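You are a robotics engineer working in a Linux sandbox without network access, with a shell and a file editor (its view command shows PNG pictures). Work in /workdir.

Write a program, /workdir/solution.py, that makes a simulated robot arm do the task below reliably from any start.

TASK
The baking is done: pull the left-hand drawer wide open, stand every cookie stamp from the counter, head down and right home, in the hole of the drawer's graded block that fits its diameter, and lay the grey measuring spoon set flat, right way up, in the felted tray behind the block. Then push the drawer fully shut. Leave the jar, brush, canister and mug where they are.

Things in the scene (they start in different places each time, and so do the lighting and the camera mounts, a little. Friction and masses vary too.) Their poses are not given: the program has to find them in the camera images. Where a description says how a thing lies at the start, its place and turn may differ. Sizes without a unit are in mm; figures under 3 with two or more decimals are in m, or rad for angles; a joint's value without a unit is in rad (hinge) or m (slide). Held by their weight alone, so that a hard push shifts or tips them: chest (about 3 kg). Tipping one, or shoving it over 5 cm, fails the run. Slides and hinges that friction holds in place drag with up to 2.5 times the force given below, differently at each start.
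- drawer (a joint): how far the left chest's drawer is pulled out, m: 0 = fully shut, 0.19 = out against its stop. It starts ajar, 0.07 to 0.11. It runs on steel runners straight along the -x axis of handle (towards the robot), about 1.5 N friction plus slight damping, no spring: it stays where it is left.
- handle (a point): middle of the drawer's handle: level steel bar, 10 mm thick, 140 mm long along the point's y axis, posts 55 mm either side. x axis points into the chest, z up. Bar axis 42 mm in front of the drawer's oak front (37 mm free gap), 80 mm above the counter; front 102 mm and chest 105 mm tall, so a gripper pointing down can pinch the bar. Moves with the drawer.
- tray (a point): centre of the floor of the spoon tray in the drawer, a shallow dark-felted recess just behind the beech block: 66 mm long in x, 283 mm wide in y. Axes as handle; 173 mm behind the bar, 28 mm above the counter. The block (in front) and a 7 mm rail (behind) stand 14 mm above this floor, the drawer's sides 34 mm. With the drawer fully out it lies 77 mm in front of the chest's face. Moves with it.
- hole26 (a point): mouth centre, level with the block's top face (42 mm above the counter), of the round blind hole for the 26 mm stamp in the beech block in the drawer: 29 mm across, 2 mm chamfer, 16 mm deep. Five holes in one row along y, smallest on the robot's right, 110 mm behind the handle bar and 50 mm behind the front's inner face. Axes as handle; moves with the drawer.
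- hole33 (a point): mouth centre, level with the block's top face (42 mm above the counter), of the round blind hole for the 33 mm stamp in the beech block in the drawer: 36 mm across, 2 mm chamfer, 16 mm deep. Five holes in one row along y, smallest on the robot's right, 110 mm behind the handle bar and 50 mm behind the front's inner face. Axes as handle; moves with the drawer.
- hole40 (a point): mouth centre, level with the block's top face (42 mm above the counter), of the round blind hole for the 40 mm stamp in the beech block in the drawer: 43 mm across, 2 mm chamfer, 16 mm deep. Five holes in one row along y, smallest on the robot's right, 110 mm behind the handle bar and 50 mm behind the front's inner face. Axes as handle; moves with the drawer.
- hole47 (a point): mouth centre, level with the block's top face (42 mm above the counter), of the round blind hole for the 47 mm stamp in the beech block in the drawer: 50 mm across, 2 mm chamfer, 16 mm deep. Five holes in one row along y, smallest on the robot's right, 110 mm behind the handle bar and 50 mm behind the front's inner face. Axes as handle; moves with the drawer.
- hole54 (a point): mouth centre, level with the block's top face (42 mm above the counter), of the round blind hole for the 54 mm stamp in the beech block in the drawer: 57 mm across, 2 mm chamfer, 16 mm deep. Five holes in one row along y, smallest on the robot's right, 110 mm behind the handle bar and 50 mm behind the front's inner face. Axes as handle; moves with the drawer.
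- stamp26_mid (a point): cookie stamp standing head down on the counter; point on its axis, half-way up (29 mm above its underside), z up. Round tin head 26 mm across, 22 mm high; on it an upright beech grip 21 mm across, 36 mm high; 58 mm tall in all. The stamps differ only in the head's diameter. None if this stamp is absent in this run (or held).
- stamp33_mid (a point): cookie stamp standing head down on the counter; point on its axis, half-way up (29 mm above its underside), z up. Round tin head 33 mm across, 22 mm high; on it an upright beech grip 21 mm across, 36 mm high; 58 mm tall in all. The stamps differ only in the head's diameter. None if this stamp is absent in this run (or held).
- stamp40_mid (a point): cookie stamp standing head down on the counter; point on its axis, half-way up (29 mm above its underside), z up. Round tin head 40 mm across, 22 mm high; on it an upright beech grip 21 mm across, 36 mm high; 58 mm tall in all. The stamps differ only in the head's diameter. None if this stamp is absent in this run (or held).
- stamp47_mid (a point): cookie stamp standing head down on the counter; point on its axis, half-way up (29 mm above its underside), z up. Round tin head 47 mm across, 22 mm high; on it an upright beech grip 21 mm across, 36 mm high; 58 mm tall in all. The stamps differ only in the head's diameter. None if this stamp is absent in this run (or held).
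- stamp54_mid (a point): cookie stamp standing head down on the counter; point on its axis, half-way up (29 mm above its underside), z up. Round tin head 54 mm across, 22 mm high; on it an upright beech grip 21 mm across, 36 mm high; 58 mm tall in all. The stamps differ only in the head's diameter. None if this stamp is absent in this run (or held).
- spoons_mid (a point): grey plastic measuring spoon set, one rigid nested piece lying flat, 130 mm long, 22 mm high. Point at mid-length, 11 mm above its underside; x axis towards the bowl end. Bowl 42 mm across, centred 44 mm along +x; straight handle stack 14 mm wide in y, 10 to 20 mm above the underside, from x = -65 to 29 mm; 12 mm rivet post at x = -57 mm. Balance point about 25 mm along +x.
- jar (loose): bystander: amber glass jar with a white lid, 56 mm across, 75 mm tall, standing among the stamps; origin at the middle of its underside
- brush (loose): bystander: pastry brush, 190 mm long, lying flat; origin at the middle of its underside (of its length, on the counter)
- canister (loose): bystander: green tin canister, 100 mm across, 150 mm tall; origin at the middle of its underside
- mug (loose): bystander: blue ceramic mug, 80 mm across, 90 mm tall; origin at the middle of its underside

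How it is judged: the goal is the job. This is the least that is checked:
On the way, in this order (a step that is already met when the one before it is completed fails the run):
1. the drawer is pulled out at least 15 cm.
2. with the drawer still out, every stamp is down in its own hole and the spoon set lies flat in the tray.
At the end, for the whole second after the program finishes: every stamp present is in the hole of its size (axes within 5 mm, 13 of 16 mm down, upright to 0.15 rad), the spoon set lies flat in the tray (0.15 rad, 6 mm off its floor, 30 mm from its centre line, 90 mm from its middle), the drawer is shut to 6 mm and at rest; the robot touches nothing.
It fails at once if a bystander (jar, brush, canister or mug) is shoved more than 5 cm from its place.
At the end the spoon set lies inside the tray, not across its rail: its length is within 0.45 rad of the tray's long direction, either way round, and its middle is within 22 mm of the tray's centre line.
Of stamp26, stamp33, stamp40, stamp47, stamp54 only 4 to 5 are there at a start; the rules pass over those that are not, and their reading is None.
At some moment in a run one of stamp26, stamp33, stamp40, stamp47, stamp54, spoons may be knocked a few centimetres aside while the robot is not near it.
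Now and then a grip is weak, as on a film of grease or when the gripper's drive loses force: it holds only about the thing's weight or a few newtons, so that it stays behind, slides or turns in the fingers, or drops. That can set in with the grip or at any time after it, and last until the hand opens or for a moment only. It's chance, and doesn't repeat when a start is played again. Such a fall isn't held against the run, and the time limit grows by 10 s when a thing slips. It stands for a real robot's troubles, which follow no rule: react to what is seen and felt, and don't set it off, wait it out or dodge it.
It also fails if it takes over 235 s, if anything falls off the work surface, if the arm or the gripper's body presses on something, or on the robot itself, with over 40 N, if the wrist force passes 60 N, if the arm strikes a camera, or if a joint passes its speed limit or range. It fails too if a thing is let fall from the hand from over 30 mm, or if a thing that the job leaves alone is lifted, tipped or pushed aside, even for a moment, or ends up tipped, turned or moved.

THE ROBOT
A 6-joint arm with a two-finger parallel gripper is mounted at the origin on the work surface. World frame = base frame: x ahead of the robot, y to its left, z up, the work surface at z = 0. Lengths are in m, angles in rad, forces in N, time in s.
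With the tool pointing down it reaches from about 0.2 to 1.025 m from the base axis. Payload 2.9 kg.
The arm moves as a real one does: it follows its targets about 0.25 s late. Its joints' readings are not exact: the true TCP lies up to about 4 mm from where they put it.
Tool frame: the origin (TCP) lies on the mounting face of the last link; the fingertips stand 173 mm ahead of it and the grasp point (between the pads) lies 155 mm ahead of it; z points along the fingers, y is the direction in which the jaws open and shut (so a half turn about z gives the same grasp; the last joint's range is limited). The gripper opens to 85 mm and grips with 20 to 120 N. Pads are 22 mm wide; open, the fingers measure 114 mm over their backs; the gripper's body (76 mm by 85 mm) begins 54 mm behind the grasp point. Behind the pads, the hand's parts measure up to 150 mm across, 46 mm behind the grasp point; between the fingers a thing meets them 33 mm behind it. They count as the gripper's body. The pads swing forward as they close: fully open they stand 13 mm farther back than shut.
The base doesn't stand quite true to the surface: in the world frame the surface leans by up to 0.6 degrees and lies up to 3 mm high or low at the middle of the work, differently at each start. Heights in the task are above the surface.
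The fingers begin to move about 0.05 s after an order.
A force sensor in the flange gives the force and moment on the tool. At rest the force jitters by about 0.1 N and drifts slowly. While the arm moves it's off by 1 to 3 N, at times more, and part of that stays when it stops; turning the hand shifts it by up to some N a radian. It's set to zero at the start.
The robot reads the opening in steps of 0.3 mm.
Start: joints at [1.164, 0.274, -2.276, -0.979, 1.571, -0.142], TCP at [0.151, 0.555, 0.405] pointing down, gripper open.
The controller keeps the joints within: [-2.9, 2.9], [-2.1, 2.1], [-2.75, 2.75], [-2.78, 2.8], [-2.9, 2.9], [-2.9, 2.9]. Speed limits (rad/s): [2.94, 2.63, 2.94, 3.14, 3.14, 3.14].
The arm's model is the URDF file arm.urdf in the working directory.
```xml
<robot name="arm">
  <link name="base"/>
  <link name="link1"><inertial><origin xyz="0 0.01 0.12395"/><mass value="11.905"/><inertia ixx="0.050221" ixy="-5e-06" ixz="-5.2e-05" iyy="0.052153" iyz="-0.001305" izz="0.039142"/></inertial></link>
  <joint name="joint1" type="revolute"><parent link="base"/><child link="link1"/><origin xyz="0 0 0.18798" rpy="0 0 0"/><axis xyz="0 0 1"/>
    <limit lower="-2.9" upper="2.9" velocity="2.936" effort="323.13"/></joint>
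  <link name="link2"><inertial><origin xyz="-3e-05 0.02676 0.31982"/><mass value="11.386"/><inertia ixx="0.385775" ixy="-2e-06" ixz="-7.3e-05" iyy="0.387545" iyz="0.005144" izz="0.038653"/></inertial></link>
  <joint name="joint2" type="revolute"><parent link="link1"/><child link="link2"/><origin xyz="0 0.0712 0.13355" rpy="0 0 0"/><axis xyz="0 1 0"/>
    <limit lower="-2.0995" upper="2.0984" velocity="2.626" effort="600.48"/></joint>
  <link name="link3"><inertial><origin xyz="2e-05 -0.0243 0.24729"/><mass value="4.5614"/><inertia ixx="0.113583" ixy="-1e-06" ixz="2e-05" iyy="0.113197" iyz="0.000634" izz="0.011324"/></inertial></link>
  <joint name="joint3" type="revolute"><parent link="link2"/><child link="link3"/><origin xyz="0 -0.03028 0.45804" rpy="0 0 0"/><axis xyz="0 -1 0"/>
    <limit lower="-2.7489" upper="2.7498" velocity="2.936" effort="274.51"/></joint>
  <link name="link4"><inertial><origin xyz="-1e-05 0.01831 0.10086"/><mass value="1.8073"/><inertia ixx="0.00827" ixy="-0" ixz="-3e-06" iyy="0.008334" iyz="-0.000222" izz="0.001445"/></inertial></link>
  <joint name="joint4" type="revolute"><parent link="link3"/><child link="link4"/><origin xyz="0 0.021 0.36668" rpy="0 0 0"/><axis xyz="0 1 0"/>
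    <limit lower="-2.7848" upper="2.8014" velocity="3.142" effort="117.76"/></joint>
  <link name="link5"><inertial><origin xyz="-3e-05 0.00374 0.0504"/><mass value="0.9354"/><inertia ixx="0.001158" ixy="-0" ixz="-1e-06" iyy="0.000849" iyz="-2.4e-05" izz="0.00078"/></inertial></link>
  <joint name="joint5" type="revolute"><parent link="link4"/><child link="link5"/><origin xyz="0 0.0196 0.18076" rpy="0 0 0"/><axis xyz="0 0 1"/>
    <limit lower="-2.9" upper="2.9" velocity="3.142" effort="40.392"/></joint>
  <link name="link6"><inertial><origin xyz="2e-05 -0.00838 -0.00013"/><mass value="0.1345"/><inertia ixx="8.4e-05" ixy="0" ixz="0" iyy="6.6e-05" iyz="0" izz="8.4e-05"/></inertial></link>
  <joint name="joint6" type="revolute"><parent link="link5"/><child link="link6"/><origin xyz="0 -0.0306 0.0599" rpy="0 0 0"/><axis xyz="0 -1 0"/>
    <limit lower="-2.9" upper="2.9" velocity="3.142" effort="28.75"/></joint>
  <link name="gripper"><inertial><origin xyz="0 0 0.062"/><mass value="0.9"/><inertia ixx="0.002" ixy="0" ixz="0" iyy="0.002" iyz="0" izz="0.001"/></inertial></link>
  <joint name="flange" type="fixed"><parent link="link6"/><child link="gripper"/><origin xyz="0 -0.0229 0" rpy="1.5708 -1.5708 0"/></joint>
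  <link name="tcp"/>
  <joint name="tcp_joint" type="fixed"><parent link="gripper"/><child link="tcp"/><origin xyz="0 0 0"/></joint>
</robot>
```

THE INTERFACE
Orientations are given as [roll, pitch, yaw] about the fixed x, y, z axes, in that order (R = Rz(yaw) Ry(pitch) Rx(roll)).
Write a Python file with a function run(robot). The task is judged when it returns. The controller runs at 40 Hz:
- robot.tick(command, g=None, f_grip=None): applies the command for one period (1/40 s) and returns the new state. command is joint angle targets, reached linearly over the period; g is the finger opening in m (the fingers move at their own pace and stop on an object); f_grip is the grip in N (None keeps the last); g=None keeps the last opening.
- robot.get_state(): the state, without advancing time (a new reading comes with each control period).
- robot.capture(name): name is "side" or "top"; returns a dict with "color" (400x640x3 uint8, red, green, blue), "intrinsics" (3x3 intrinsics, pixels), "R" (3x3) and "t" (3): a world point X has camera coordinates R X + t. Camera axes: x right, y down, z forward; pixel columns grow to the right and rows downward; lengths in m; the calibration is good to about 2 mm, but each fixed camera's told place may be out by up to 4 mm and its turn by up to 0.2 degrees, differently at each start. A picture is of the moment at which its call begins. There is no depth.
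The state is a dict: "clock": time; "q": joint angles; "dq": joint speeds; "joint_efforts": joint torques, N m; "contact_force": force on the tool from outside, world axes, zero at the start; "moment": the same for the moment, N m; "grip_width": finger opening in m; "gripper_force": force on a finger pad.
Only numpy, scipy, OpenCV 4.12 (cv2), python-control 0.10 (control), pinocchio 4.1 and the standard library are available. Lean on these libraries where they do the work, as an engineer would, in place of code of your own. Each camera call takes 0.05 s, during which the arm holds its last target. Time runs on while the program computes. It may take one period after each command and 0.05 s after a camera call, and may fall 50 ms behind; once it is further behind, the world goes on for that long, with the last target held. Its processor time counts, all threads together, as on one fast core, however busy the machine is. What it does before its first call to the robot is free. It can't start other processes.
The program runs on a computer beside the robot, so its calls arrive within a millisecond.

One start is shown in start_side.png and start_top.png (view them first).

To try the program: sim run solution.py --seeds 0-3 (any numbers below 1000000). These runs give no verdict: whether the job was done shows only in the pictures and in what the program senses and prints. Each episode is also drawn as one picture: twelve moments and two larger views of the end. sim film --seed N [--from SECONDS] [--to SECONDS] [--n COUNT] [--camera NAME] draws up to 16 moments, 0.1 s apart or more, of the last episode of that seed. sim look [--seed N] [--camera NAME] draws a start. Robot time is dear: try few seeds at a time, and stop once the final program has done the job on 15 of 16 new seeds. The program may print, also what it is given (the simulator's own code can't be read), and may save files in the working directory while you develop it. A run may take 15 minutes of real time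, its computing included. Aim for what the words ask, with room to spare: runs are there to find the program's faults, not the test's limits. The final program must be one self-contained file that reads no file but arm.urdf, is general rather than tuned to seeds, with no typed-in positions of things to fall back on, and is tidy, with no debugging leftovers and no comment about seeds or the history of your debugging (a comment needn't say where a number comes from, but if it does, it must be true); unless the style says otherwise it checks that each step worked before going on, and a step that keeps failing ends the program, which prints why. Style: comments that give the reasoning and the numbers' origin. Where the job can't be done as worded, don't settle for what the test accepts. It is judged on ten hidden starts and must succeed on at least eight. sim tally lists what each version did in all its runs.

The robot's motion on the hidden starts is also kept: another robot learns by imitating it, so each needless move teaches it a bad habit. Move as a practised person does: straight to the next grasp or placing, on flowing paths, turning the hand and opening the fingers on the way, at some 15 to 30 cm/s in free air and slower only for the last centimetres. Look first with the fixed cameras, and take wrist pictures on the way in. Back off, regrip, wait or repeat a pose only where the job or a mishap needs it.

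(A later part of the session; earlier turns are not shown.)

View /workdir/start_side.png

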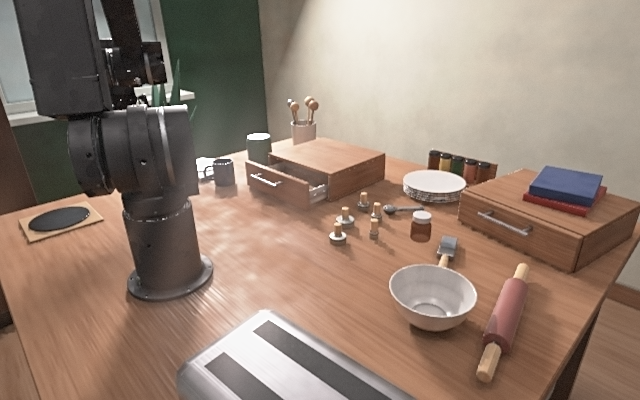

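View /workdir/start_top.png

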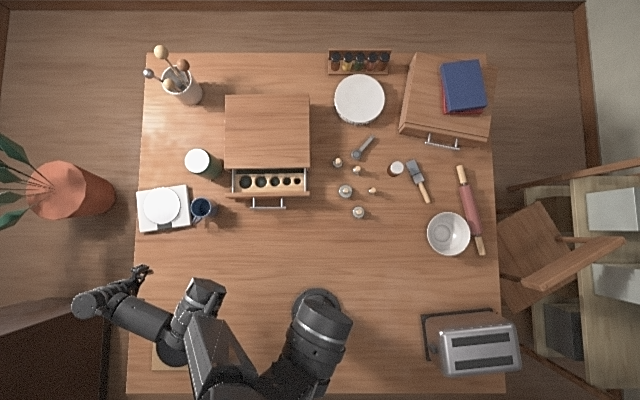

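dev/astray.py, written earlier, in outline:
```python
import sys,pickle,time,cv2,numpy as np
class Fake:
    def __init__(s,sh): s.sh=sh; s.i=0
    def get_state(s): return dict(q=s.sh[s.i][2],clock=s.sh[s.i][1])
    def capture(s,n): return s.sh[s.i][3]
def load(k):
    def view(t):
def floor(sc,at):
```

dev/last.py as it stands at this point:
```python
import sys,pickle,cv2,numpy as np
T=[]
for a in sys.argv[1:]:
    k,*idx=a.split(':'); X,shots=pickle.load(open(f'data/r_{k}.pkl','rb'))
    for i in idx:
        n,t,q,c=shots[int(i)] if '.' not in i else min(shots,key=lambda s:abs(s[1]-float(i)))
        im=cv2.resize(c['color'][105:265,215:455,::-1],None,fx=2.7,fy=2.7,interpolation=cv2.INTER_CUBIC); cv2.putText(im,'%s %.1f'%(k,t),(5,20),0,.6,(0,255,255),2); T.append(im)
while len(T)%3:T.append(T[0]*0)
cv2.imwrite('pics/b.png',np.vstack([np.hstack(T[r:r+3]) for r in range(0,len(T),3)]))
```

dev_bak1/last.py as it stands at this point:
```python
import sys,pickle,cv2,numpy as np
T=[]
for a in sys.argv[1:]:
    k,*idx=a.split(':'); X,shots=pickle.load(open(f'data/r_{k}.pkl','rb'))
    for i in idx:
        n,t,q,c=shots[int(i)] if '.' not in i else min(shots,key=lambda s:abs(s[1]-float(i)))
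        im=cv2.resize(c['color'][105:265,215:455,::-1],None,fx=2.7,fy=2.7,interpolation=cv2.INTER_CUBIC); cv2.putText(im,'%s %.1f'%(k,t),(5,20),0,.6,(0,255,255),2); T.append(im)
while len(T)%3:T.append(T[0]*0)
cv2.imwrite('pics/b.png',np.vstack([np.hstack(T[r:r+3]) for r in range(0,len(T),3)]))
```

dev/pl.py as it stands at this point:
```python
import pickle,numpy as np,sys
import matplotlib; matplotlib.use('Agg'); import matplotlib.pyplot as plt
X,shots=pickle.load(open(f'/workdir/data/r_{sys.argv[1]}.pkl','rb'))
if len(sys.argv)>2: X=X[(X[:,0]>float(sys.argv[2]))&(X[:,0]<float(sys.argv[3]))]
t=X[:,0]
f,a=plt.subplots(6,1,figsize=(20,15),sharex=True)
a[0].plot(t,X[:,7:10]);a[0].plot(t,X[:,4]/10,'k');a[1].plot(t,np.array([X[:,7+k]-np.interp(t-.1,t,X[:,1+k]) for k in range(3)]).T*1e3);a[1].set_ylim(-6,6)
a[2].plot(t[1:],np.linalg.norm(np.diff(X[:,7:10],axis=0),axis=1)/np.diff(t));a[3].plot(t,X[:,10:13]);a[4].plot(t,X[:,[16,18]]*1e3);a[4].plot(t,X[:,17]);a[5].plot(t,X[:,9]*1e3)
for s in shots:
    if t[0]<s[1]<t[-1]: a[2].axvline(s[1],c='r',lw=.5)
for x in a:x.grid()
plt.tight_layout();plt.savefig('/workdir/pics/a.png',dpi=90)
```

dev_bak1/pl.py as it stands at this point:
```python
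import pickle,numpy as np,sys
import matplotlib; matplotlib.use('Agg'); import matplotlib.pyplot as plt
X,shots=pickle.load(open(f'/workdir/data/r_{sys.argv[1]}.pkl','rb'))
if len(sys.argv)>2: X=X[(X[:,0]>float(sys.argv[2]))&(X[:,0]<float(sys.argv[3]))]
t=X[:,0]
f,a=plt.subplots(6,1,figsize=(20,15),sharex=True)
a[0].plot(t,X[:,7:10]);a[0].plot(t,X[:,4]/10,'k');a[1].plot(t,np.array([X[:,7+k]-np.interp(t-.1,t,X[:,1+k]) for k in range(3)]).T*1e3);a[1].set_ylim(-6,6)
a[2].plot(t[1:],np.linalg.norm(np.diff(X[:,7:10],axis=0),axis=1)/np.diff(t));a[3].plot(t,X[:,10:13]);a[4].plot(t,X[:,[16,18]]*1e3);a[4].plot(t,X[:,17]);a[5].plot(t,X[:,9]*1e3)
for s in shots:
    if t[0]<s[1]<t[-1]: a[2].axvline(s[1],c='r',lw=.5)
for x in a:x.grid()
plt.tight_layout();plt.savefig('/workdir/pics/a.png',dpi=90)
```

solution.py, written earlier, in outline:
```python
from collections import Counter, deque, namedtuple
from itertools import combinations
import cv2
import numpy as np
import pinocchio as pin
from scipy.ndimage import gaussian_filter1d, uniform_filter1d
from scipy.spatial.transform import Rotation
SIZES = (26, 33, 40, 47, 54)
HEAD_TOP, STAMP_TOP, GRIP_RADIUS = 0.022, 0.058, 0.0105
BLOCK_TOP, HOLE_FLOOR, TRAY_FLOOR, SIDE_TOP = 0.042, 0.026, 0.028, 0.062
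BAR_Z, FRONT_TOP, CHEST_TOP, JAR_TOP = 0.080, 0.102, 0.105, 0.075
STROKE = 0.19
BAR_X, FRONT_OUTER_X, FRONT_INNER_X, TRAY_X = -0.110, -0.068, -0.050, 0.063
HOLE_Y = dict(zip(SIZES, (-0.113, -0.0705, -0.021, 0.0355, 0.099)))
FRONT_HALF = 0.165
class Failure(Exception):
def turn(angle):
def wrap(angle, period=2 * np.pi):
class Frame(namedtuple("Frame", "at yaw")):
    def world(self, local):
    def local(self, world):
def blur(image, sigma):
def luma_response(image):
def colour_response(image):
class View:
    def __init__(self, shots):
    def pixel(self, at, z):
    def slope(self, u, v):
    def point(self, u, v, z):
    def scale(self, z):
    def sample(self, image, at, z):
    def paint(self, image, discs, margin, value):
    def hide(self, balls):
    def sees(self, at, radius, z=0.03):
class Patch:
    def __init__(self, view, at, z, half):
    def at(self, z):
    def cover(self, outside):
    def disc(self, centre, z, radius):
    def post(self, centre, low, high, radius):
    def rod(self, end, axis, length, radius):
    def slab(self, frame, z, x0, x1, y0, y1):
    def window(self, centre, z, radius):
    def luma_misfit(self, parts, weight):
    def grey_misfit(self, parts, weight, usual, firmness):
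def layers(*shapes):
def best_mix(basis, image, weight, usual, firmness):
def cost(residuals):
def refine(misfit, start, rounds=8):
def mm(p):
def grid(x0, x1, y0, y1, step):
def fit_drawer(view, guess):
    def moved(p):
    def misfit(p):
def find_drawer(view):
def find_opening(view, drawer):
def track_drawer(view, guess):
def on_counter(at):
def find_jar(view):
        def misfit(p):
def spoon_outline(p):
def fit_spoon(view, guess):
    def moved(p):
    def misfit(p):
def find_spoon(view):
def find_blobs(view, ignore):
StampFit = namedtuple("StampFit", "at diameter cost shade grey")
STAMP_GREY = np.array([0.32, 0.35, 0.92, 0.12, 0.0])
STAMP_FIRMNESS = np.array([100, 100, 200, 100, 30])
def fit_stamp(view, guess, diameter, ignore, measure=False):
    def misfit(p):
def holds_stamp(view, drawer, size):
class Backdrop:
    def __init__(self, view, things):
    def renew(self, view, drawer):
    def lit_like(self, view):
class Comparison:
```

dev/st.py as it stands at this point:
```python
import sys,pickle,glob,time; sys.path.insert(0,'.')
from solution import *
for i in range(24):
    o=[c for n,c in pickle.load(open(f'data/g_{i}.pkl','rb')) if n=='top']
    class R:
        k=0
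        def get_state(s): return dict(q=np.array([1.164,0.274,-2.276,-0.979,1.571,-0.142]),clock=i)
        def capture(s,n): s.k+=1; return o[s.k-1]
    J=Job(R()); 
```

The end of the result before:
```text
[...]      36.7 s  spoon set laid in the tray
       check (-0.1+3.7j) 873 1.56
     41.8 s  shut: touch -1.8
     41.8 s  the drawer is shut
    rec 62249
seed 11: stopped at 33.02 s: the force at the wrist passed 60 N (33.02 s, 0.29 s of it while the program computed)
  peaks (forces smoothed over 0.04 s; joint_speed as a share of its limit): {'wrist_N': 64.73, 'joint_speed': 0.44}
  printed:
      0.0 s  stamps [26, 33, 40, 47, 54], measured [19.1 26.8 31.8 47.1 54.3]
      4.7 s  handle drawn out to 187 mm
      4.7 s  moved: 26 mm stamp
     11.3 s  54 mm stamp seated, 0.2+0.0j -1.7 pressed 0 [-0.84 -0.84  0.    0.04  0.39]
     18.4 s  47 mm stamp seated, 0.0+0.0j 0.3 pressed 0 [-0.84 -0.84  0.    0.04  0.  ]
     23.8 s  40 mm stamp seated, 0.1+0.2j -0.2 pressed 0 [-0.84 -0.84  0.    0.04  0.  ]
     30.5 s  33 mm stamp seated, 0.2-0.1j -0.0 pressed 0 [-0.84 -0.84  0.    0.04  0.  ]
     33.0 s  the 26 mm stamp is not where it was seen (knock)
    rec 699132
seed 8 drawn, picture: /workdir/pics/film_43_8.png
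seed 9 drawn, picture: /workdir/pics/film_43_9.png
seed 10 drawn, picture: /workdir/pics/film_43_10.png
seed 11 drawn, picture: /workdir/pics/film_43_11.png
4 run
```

```bash
cd /workdir && cat > dev/t9.py <<'EOF'
from astray import *
import solution
o=solution.is_stamp
def f(fit,*a):
    r=o(fit,*a); print(np.round(fit.at,3),'%.1f'%fit.diameter,round(fit.cost),fit.shade.round(),fit.grey.round(2),r); return r
solution.is_stamp=f
J,view=load(699132); print(J.scene.standing,J.scene.jar); print(J.scene.update(view(5)),J.scene.standing)
EOF
OMP_NUM_THREADS=1 python3 dev/t9.py; python3 dev/last.py 699132:0:5:-1 62249:0:5:6;  python3 dev/pl.py 62249 2 8
```

View /workdir/pics/b.png

View /workdir/pics/a.png

```text
(0.742-0.353j) 19.2 986 [143. 140. 118. 118. 126.] [ 0.21  0.22  0.92  0.1  -0.02] True
(0.703-0.496j) 43.3 2187 [ 79. 101. 134.  95.  94.] [ 0.08  0.38  0.98  0.11 -0.01] False
(0.611-0.232j) 47.1 614 [206. 167. 161.  99. 127.] [0.3  0.39 0.95 0.14 0.01] True
(0.61-0.034j) 54.3 520 [203. 129. 155.  75.  92.] [0.29 0.34 0.92 0.12 0.04] True
(0.54-0.06j) 32.3 721 [213. 169. 138.  97. 129.] [0.38 0.39 0.92 0.13 0.01] True
(0.403-0.266j) 26.8 534 [205. 183.  90. 113. 113.] [ 0.34  0.35  0.92  0.13 -0.04] True
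  0.0 s  stamps [26, 33, 40, 47, 54], measured [19.2 26.8 32.3 47.1 54.3]
{26: np.complex128(0.7448769451973921-0.3557063776179349j), 33: np.complex128(0.4035954022413584-0.2666746258836264j), 40: np.complex128(0.541064839466214-0.06143434374799404j), 47: np.complex128(0.6108289514034412-0.23156803285929045j), 54: np.complex128(0.6103164076879535-0.03395412180534557j)} (0.4450423097926106-0.19850494566936208j)
(0.748-0.358j) 26.0 1047 [152. 152. 136. 135. 138.] [ 0.21  0.09  0.9   0.03 -0.03] True
(0.404-0.267j) 33.0 1185 [216. 194.  99. 134. 121.] [ 0.39  0.23  0.86  0.02 -0.07] True
(0.541-0.062j) 40.0 1528 [218. 187. 136.  99. 141.] [ 0.34  0.35  0.86  0.07 -0.04] True
(0.611-0.233j) 47.0 748 [218. 181. 169. 103. 134.] [ 0.4   0.4   0.94  0.14 -0.  ] True
(0.61-0.034j) 54.0 775 [216. 137. 166.  80.  94.] [0.34 0.36 0.93 0.13 0.03] True
(0.748-0.358j) 26.0 1047 [152. 152. 136. 135. 138.] [ 0.21  0.09  0.9   0.03 -0.03] True
(0.748-0.358j) 26.0 1047 [152. 152. 136. 135. 138.] [ 0.21  0.09  0.9   0.03 -0.03] True
(0.748-0.358j) 26.0 1047 [152. 152. 136. 135. 138.] [ 0.21  0.09  0.9   0.03 -0.03] True
(0.404-0.267j) 33.0 1185 [216. 194.  99. 134. 121.] [ 0.39  0.23  0.86  0.02 -0.07] True
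(0.404-0.267j) 33.0 1185 [216. 194.  99. 134. 121.] [ 0.39  0.23  0.86  0.02 -0.07] True
(0.404-0.267j) 33.0 1185 [216. 194.  99. 134. 121.] [ 0.39  0.23  0.86  0.02 -0.07] True
(0.541-0.062j) 40.0 1528 [218. 187. 136.  99. 141.] [ 0.34  0.35  0.86  0.07 -0.04] True
(0.541-0.062j) 40.0 1528 [218. 187. 136.  99. 141.] [ 0.34  0.35  0.86  0.07 -0.04] False
(0.541-0.062j) 40.0 1528 [218. 187. 136.  99. 141.] [ 0.34  0.35  0.86  0.07 -0.04] True
(0.611-0.233j) 47.0 748 [218. 181. 169. 103. 134.] [ 0.4   0.4   0.94  0.14 -0.  ] True
(0.611-0.233j) 47.0 748 [218. 181. 169. 103. 134.] [ 0.4   0.4   0.94  0.14 -0.  ] True
(0.611-0.233j) 47.0 748 [218. 181. 169. 103. 134.] [ 0.4   0.4   0.94  0.14 -0.  ] True
(0.61-0.034j) 54.0 775 [216. 137. 166.  80.  94.] [0.34 0.36 0.93 0.13 0.03] True
(0.61-0.034j) 54.0 775 [216. 137. 166.  80.  94.] [0.34 0.36 0.93 0.13 0.03] True
(0.61-0.034j) 54.0 775 [216. 137. 166.  80.  94.] [0.34 0.36 0.93 0.13 0.03] True
set() {26: np.complex128(0.7455617746268068-0.35617772272142156j), 33: np.complex128(0.4036041277697086-0.26669618458440464j), 40: np.complex128(0.54105846345556-0.06153244828497359j), 47: np.complex128(0.6109559296864518-0.23181323100053247j), 54: np.complex128(0.6103048906903304-0.03390345887651995j)}
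```

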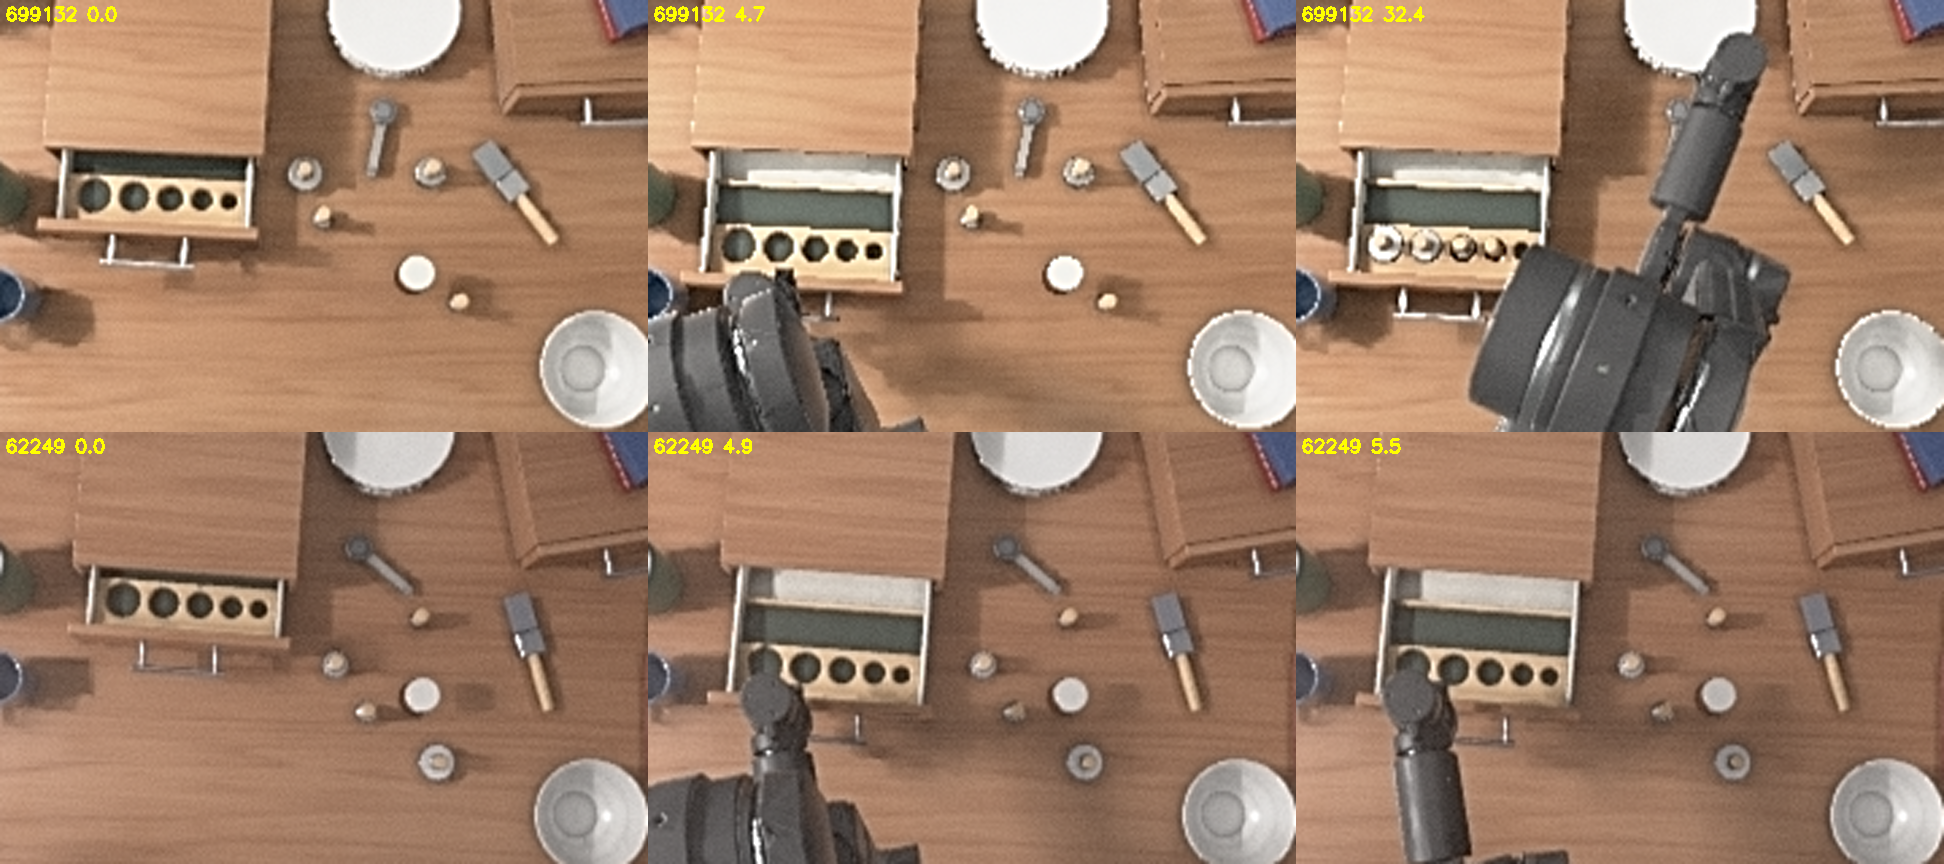

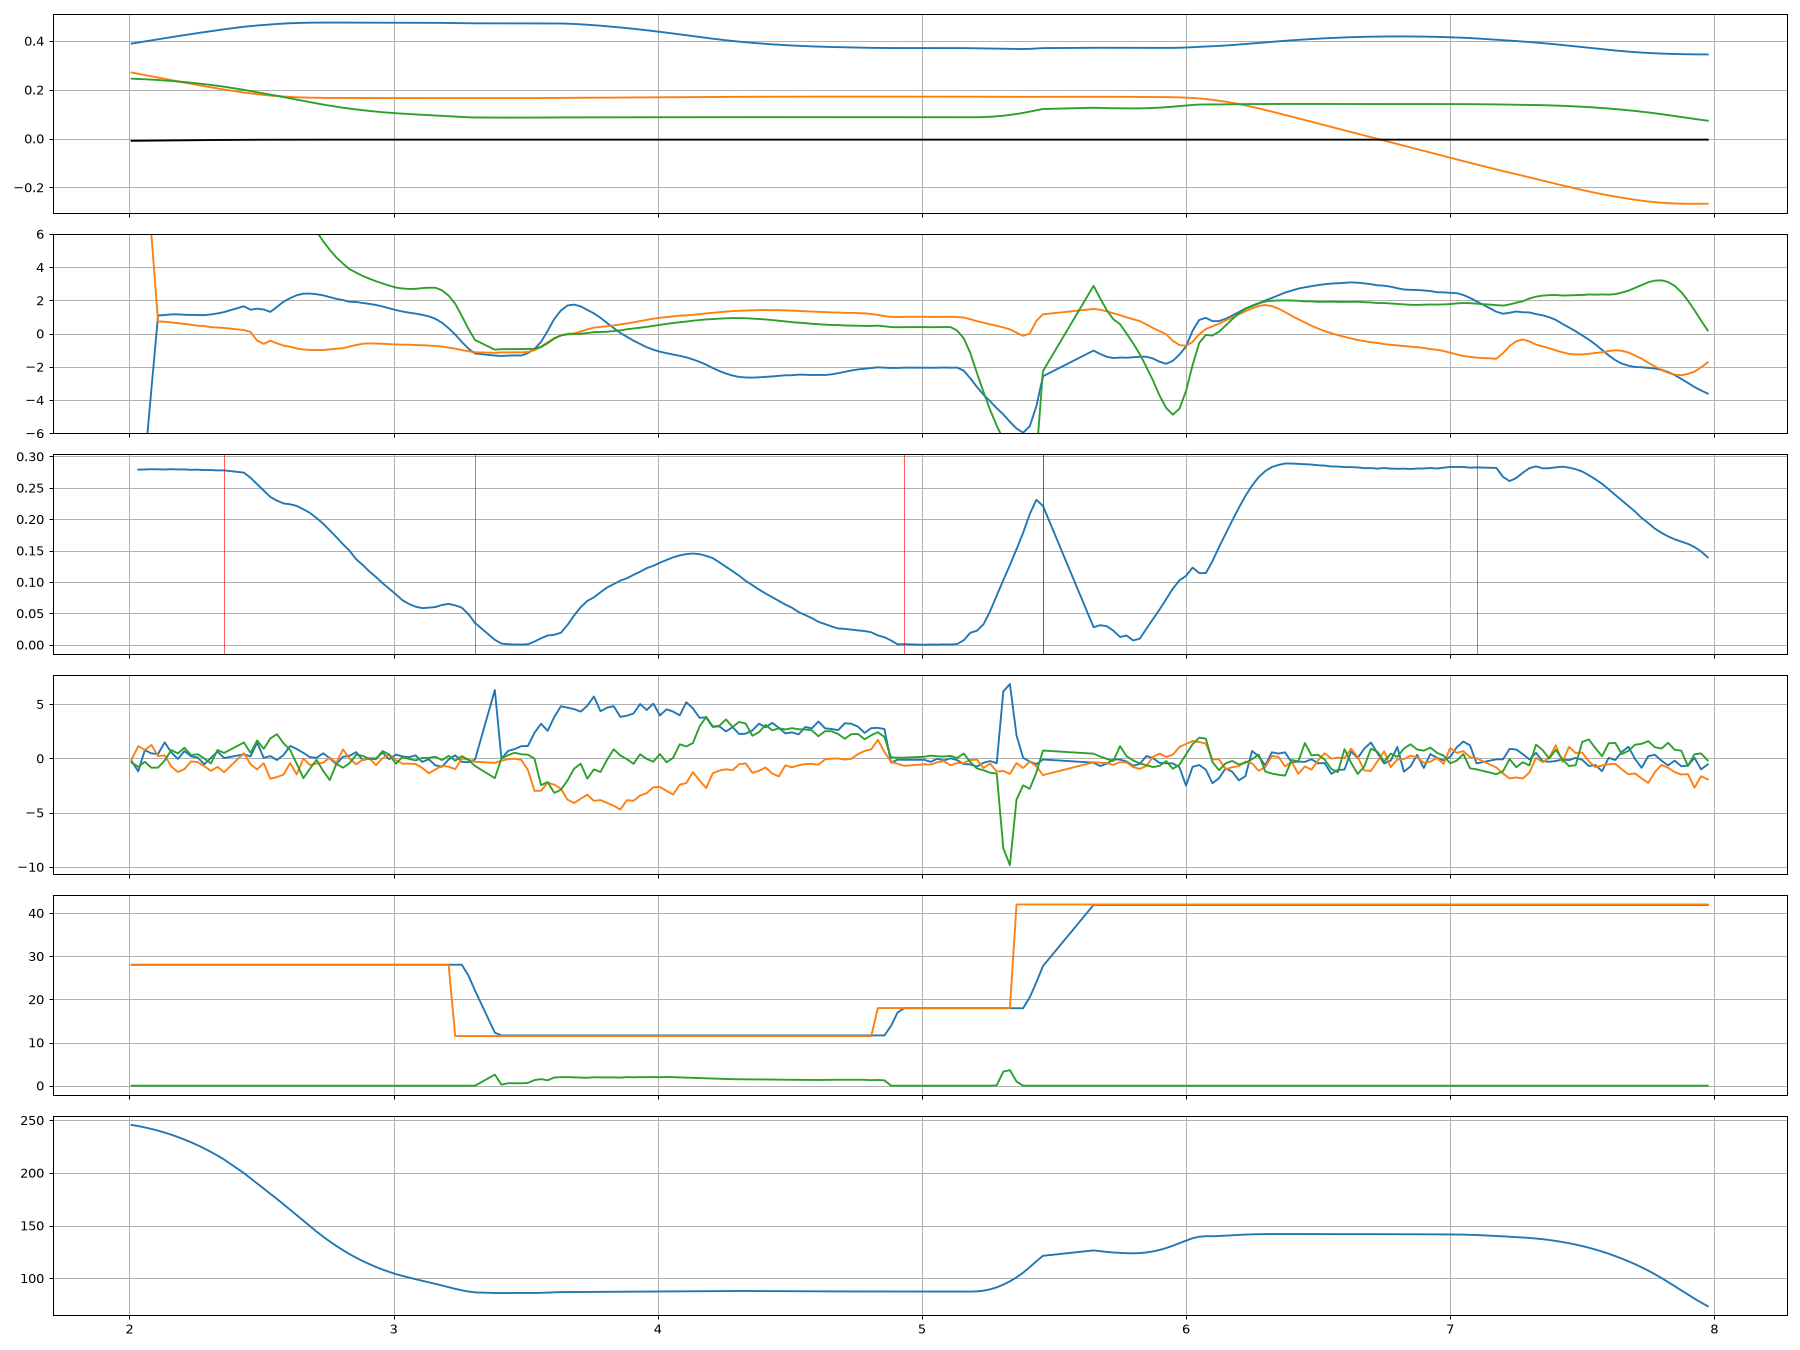

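```bash
cd /workdir && sim look --seed 11 --camera top; ls -la pics | tail -5; python3 -c "
import cv2,glob
for f in glob.glob('pics/look*')+glob.glob('*look*'): print(f,cv2.imread(f).shape)"
```

```text
picture: /workdir/pics/look_2.png
-rw-r--r-- 1 agent agent  402680 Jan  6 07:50 look_2.png
-rw-r--r-- 1 agent agent 3124773 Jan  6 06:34 s0.png
-rw-r--r-- 1 agent agent 3148272 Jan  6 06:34 s1.png
-rw-r--r-- 1 agent agent 2728045 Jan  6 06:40 t0.png
-rw-r--r-- 1 agent agent 2680612 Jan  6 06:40 t1.png
pics/look_1.png (400, 640, 3)
pics/look_2.png (400, 640, 3)
```

```bash
cd /workdir && mkdir -p data/look && for s in $(seq 100 159); do f=$(sim look --seed $s --camera top | sed 's/picture: //'); mv $f data/look/$s.png; done; cat > dev/t10.py <<'EOF'
import sys,pickle,glob; sys.path.insert(0,'.')
import solution; from solution import *
rows=[]
def starts():
    for i in range(24):
        o=[c for n,c in pickle.load(open(f'data/g_{i}.pkl','rb')) if n=='top']; yield i,o[:3]
    K=[[c for n,c in pickle.load(open(f'data/g_{i}.pkl','rb')) if n=='top'][0] for i in range(24)]
    R=Rotation.from_matrix([k['R'] for k in K]).mean().as_matrix(); t=np.mean([k['t'] for k in K],0)
    for f in sorted(glob.glob('data/look/*.png')):
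        yield int(f[10:-4]),[dict(color=cv2.imread(f)[...,::-1],intrinsics=K[0]['intrinsics'],R=R,t=t)]
if __name__=='__main__':
  o=solution.fit_stamp
  def f(*a,**k):
    fit=o(*a,**k)
    if k.get('measure'): rows.append((i,fit.at.real,fit.at.imag,fit.diameter,fit.cost,fit.shade[0]/fit.shade[-1],fit.grey[0]))
    return fit
  solution.fit_stamp=f
  for i,sh in starts():
    try:
        sc=Scene(View(sh))
        if i>=100: print(i,sorted(sc.standing),sc.measured.round(1),np.round(sc.drawer.at,2),round(sc.drawer.yaw,2),round(sc.drawn,3),np.round(sc.spoon.at,2),np.round(sc.jar,2))
    except Failure as e: print(i,e)
  D=np.array(rows); np.save('data/cands.npy',D)
  import matplotlib; matplotlib.use('Agg'); import matplotlib.pyplot as plt
  f,a=plt.subplots(2,2,figsize=(18,14)); a=a.ravel(); ok=(D[:,5]>1.15)&(D[:,6]<.7)&(D[:,4]<1500)
  for m,c in ((ok,'g.'),(~ok,'r.')):
    a[0].plot(-D[m,2],D[m,1],c); a[1].plot(D[m,5],D[m,6],c); a[2].plot(D[m,3],D[m,4],c); a[3].plot(D[m,3],D[m,5],c)
  for x in a:x.grid()
  a[2].set_xlim(10,65);a[3].set_xlim(10,65);a[1].set_xlim(.3,3);a[3].set_ylim(.3,3)
  plt.tight_layout(); plt.savefig('pics/a.png',dpi=80)
EOF
OMP_NUM_THREADS=1 python3 dev/t10.py
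```

View /workdir/pics/a.png

```text
100 [26, 33, 40, 47, 54] [23.7 34.2 41.1 48.8 56.3] (0.57+0.22j) -0.02 0.096 (0.64-0.2j) (0.48-0.21j)
101 [26, 33, 40, 47, 54] [25.8 32.9 40.4 47.1 54.6] (0.64+0.13j) 0.01 0.107 (0.59-0.14j) (0.35-0.09j)
102 [26, 33, 40, 47] [24.3 33.  40.4 48.1] (0.54+0.23j) 0.01 0.108 (0.63-0.14j) (0.51-0.25j)
103 [26, 33, 40, 47, 54] [25.2 34.4 40.8 48.1 56. ] (0.58+0.22j) 0.07 0.096 (0.7-0.17j) (0.59-0.27j)
104 [26, 33, 40, 54] [24.6 33.4 42.5 55.2] (0.6+0.24j) -0.04 0.095 (0.69-0.17j) (0.42-0.11j)
105 [26, 33, 47, 54] [24.6 34.1 48.8 55.4] (0.53+0.21j) -0.01 0.095 (0.66-0.18j) (0.44-0.24j)
106 [26, 33, 40, 47, 54] [24.7 34.5 42.1 48.4 55.4] (0.6+0.17j) 0.03 0.079 (0.69-0.11j) (0.53-0.13j)
107 [26, 33, 40, 47, 54] [25.7 35.7 41.7 47.  54.8] (0.62+0.27j) 0.04 0.074 (0.64-0.07j) (0.45-0.33j)
108 [33, 40, 47, 54] [35.  43.3 49.9 56.8] (0.59+0.26j) -0.04 0.088 (0.62-0.17j) (0.37-0.2j)
109 [26, 33, 40, 47, 54] [26.4 33.9 40.9 49.3 55.9] (0.56+0.26j) -0.03 0.09 (0.68-0.16j) (0.44-0.11j)
110 [26, 33, 40, 47, 54] [26.1 34.2 40.7 48.7 54.7] (0.57+0.14j) 0.01 0.074 (0.66-0.25j) (0.6-0.46j)
111 [33, 40, 47, 54] [32.6 40.7 46.7 55.3] (0.56+0.17j) 0.04 0.077 (0.66-0.23j) (0.61-0.07j)
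112 [26, 33, 40, 54] [25.8 34.3 40.7 55.5] (0.6+0.16j) -0.06 0.08 (0.62-0.21j) (0.39-0.24j)
113 [26, 33, 47, 54] [23.1 32.5 47.7 54.8] (0.57+0.2j) 0.02 0.072 (0.67-0.17j) (0.53-0.24j)
114 [33, 40, 47, 54] [32.6 42.6 50.  57.2] (0.53+0.22j) 0.02 0.104 (0.67-0.13j) (0.41-0.12j)
115 [26, 33, 40, 47, 54] [27.1 33.7 40.7 50.  57.1] (0.63+0.19j) 0.06 0.077 (0.71-0.16j) (0.42-0.23j)
116 [26, 33, 47, 54] [24.3 35.4 49.7 55.3] (0.6+0.17j) 0.09 0.082 (0.69-0.13j) (0.55-0.17j)
117 [26, 33, 40, 54] [24.2 33.4 42.2 54.8] (0.56+0.12j) -0.0 0.076 (0.63-0.24j) (0.51-0.16j)
118 [26, 33, 40, 47, 54] [23.5 33.2 41.4 48.  56.1] (0.62+0.22j) 0.0 0.085 (0.71-0.17j) (0.64-0.32j)
119 [26, 33, 40, 47, 54] [26.6 34.9 41.7 49.1 56.7] (0.58+0.27j) -0.03 0.092 (0.72-0.09j) (0.6-0.09j)
120 [26, 33, 40, 47, 54] [19.8 24.2 33.6 40.7 54.2] (0.55+0.23j) 0.04 0.107 (0.61-0.19j) (0.4-0.25j)
121 [33, 40, 47, 54] [35.9 41.2 48.3 54.8] (0.6+0.22j) 0.03 0.077 (0.65-0.2j) (0.52-0.25j)
122 [26, 33, 40, 47] [23.9 33.3 40.1 46.9] (0.58+0.22j) -0.01 0.103 (0.7-0.14j) (0.43-0.12j)
123 [26, 33, 47, 54] [27.5 35.2 49.1 53.9] (0.57+0.26j) -0.03 0.1 (0.71-0.12j) (0.53-0.19j)
124 [26, 40, 47, 54] [24.7 41.5 47.9 57. ] (0.61+0.19j) 0.04 0.084 (0.66-0.17j) (0.41-0.22j)
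125 [26, 33, 40, 47, 54] [27.6 34.4 41.  47.5 54.9] (0.64+0.17j) -0.01 0.082 (0.6-0.2j) (0.51-0.24j)
126 [26, 33, 40, 47, 54] [25.2 33.3 40.6 48.3 54.4] (0.61+0.27j) 0.08 0.089 (0.69-0.09j) (0.69+0.02j)
127 [26, 40, 47, 54] [27.2 40.2 47.7 54.7] (0.6+0.19j) 0.04 0.078 (0.6-0.26j) (0.41-0.1j)
128 [26, 33, 40, 47, 54] [25.  34.7 41.2 47.2 54.8] (0.56+0.21j) 0.01 0.087 (0.66-0.3j) (0.55-0.12j)
129 [33, 40, 47, 54] [34.7 42.2 48.3 55.1] (0.57+0.22j) 0.09 0.104 (0.69-0.14j) (0.53-0.05j)
130 [26, 33, 40, 47, 54] [26.1 32.7 40.4 48.1 55.1] (0.53+0.24j) -0.02 0.097 (0.67-0.06j) (0.51-0.34j)
131 [26, 33, 40, 47, 54] [26.2 33.7 40.2 47.9 55.4] (0.57+0.26j) -0.04 0.092 (0.72-0.09j) (0.43-0.21j)
132 [26, 33, 40, 47, 54] [24.9 32.4 39.9 47.8 54.3] (0.54+0.23j) 0.08 0.107 (0.68-0.14j) (0.32-0.18j)
133 [26, 33, 40, 47, 54] [25.6 32.4 39.1 45.8 52.7] (0.54+0.2j) 0.03 0.09 (0.68-0.11j) (0.46-0.07j)
134 [26, 33, 40, 47, 54] [23.  32.5 40.4 48.5 55.5] (0.55+0.2j) 0.05 0.075 (0.65-0.16j) (0.53-0.34j)
135 [33, 40, 47, 54] [33.3 42.  48.6 53.6] (0.55+0.16j) 0.07 0.103 (0.68-0.09j) (0.43-0.1j)
136 [26, 40, 47, 54] [25.6 40.8 47.4 55.4] (0.54+0.23j) 0.01 0.076 (0.63-0.27j) (0.58-0.14j)
137 [26, 33, 40, 47, 54] [23.6 33.9 40.3 48.4 55.1] (0.62+0.12j) 0.04 0.069 (0.65-0.22j) (0.56-0.26j)
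138 [26, 33, 40, 47, 54] [28.6 31.9 40.2 48.6 55.4] (0.58+0.14j) 0.08 0.072 (0.67-0.23j) (0.63-0.36j)
139 [33, 40, 47, 54] [33.9 40.6 46.8 53.3] (0.61+0.2j) -0.06 0.102 (0.68-0.17j) (0.54-0.32j)
140 [33, 40, 47, 54] [35.4 42.  48.1 56.4] (0.55+0.16j) -0.02 0.075 (0.66-0.14j) (0.51-0.22j)
141 [26, 33, 40, 47, 54] [26.6 35.2 42.7 49.9 56.8] (0.58+0.19j) -0.03 0.091 (0.62-0.31j) (0.54-0.41j)
142 [33, 40, 47, 54] [34.1 41.5 48.8 54.9] (0.6+0.19j) 0.07 0.082 (0.68-0.26j) (0.46-0.2j)
143 [26, 33, 40, 54] [26.1 33.9 39.9 55.2] (0.58+0.2j) 0.05 0.088 (0.67-0.25j) (0.58-0.3j)
144 [26, 33, 47, 54] [22.2 33.1 46.6 55.3] (0.62+0.19j) -0.03 0.089 (0.6-0.24j) (0.52-0.24j)
145 [26, 40, 47, 54] [26.4 41.8 48.5 55.4] (0.58+0.22j) -0.02 0.079 (0.67-0.2j) (0.57-0.38j)
146 [26, 33, 47, 54] [25.7 35.  47.7 55.4] (0.6+0.17j) -0.01 0.074 (0.69-0.07j) (0.44-0.08j)
147 [26, 33, 40, 47, 54] [24.9 34.5 42.  50.  55.9] (0.61+0.21j) 0.03 0.082 (0.64-0.06j) (0.52-0.36j)
148 [26, 33, 40, 47, 54] [27.4 35.6 42.  50.  55.6] (0.6+0.17j) 0.05 0.092 (0.65-0.1j) (0.54-0.26j)
149 [26, 33, 40, 47, 54] [25.3 33.7 40.5 48.5 54.5] (0.56+0.2j) 0.02 0.095 (0.67-0.25j) (0.54-0.41j)
150 [26, 33, 40, 47, 54] [23.9 34.8 41.2 48.1 56. ] (0.61+0.27j) -0.03 0.081 (0.73-0.03j) (0.29-0.3j)
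151 [26, 33, 40, 47, 54] [22.4 31.9 41.1 47.8 54.3] (0.62+0.18j) 0.0 0.085 (0.67-0.05j) (0.4-0.15j)
152 [26, 33, 40, 54] [25.6 33.2 41.1 54.6] (0.6+0.16j) 0.04 0.081 (0.71-0.19j) (0.57-0.14j)
153 [26, 33, 40, 47, 54] [16.4 32.6 38.8 46.7 53.1] (0.56+0.22j) 0.04 0.104 (0.64-0.3j) (0.42-0.35j)
154 [33, 40, 47, 54] [35.3 41.9 48.  55.7] (0.52+0.18j) -0.04 0.105 (0.66-0.18j) (0.62-0.06j)
155 [26, 40, 47, 54] [27.1 42.  49.  54.5] (0.59+0.2j) 0.02 0.084 (0.53-0.28j) (0.29-0.41j)
156 [26, 33, 40, 47, 54] [25.2 34.4 41.6 48.  54.2] (0.6+0.16j) -0.02 0.076 (0.68-0.18j) (0.43-0.39j)
157 [33, 40, 47, 54] [34.7 41.3 47.6 55. ] (0.52+0.27j) -0.03 0.103 (0.69-0.13j) (0.49-0.22j)
158 [26, 33, 40, 47, 54] [24.4 30.5 39.9 48.4 55.1] (0.62+0.24j) 0.01 0.074 (0.67-0.15j) (0.45-0.33j)
159 [33, 40, 47, 54] [34.1 41.5 49.8 55.2] (0.57+0.21j) -0.01 0.075 (0.65-0.27j) (0.38-0.15j)
```

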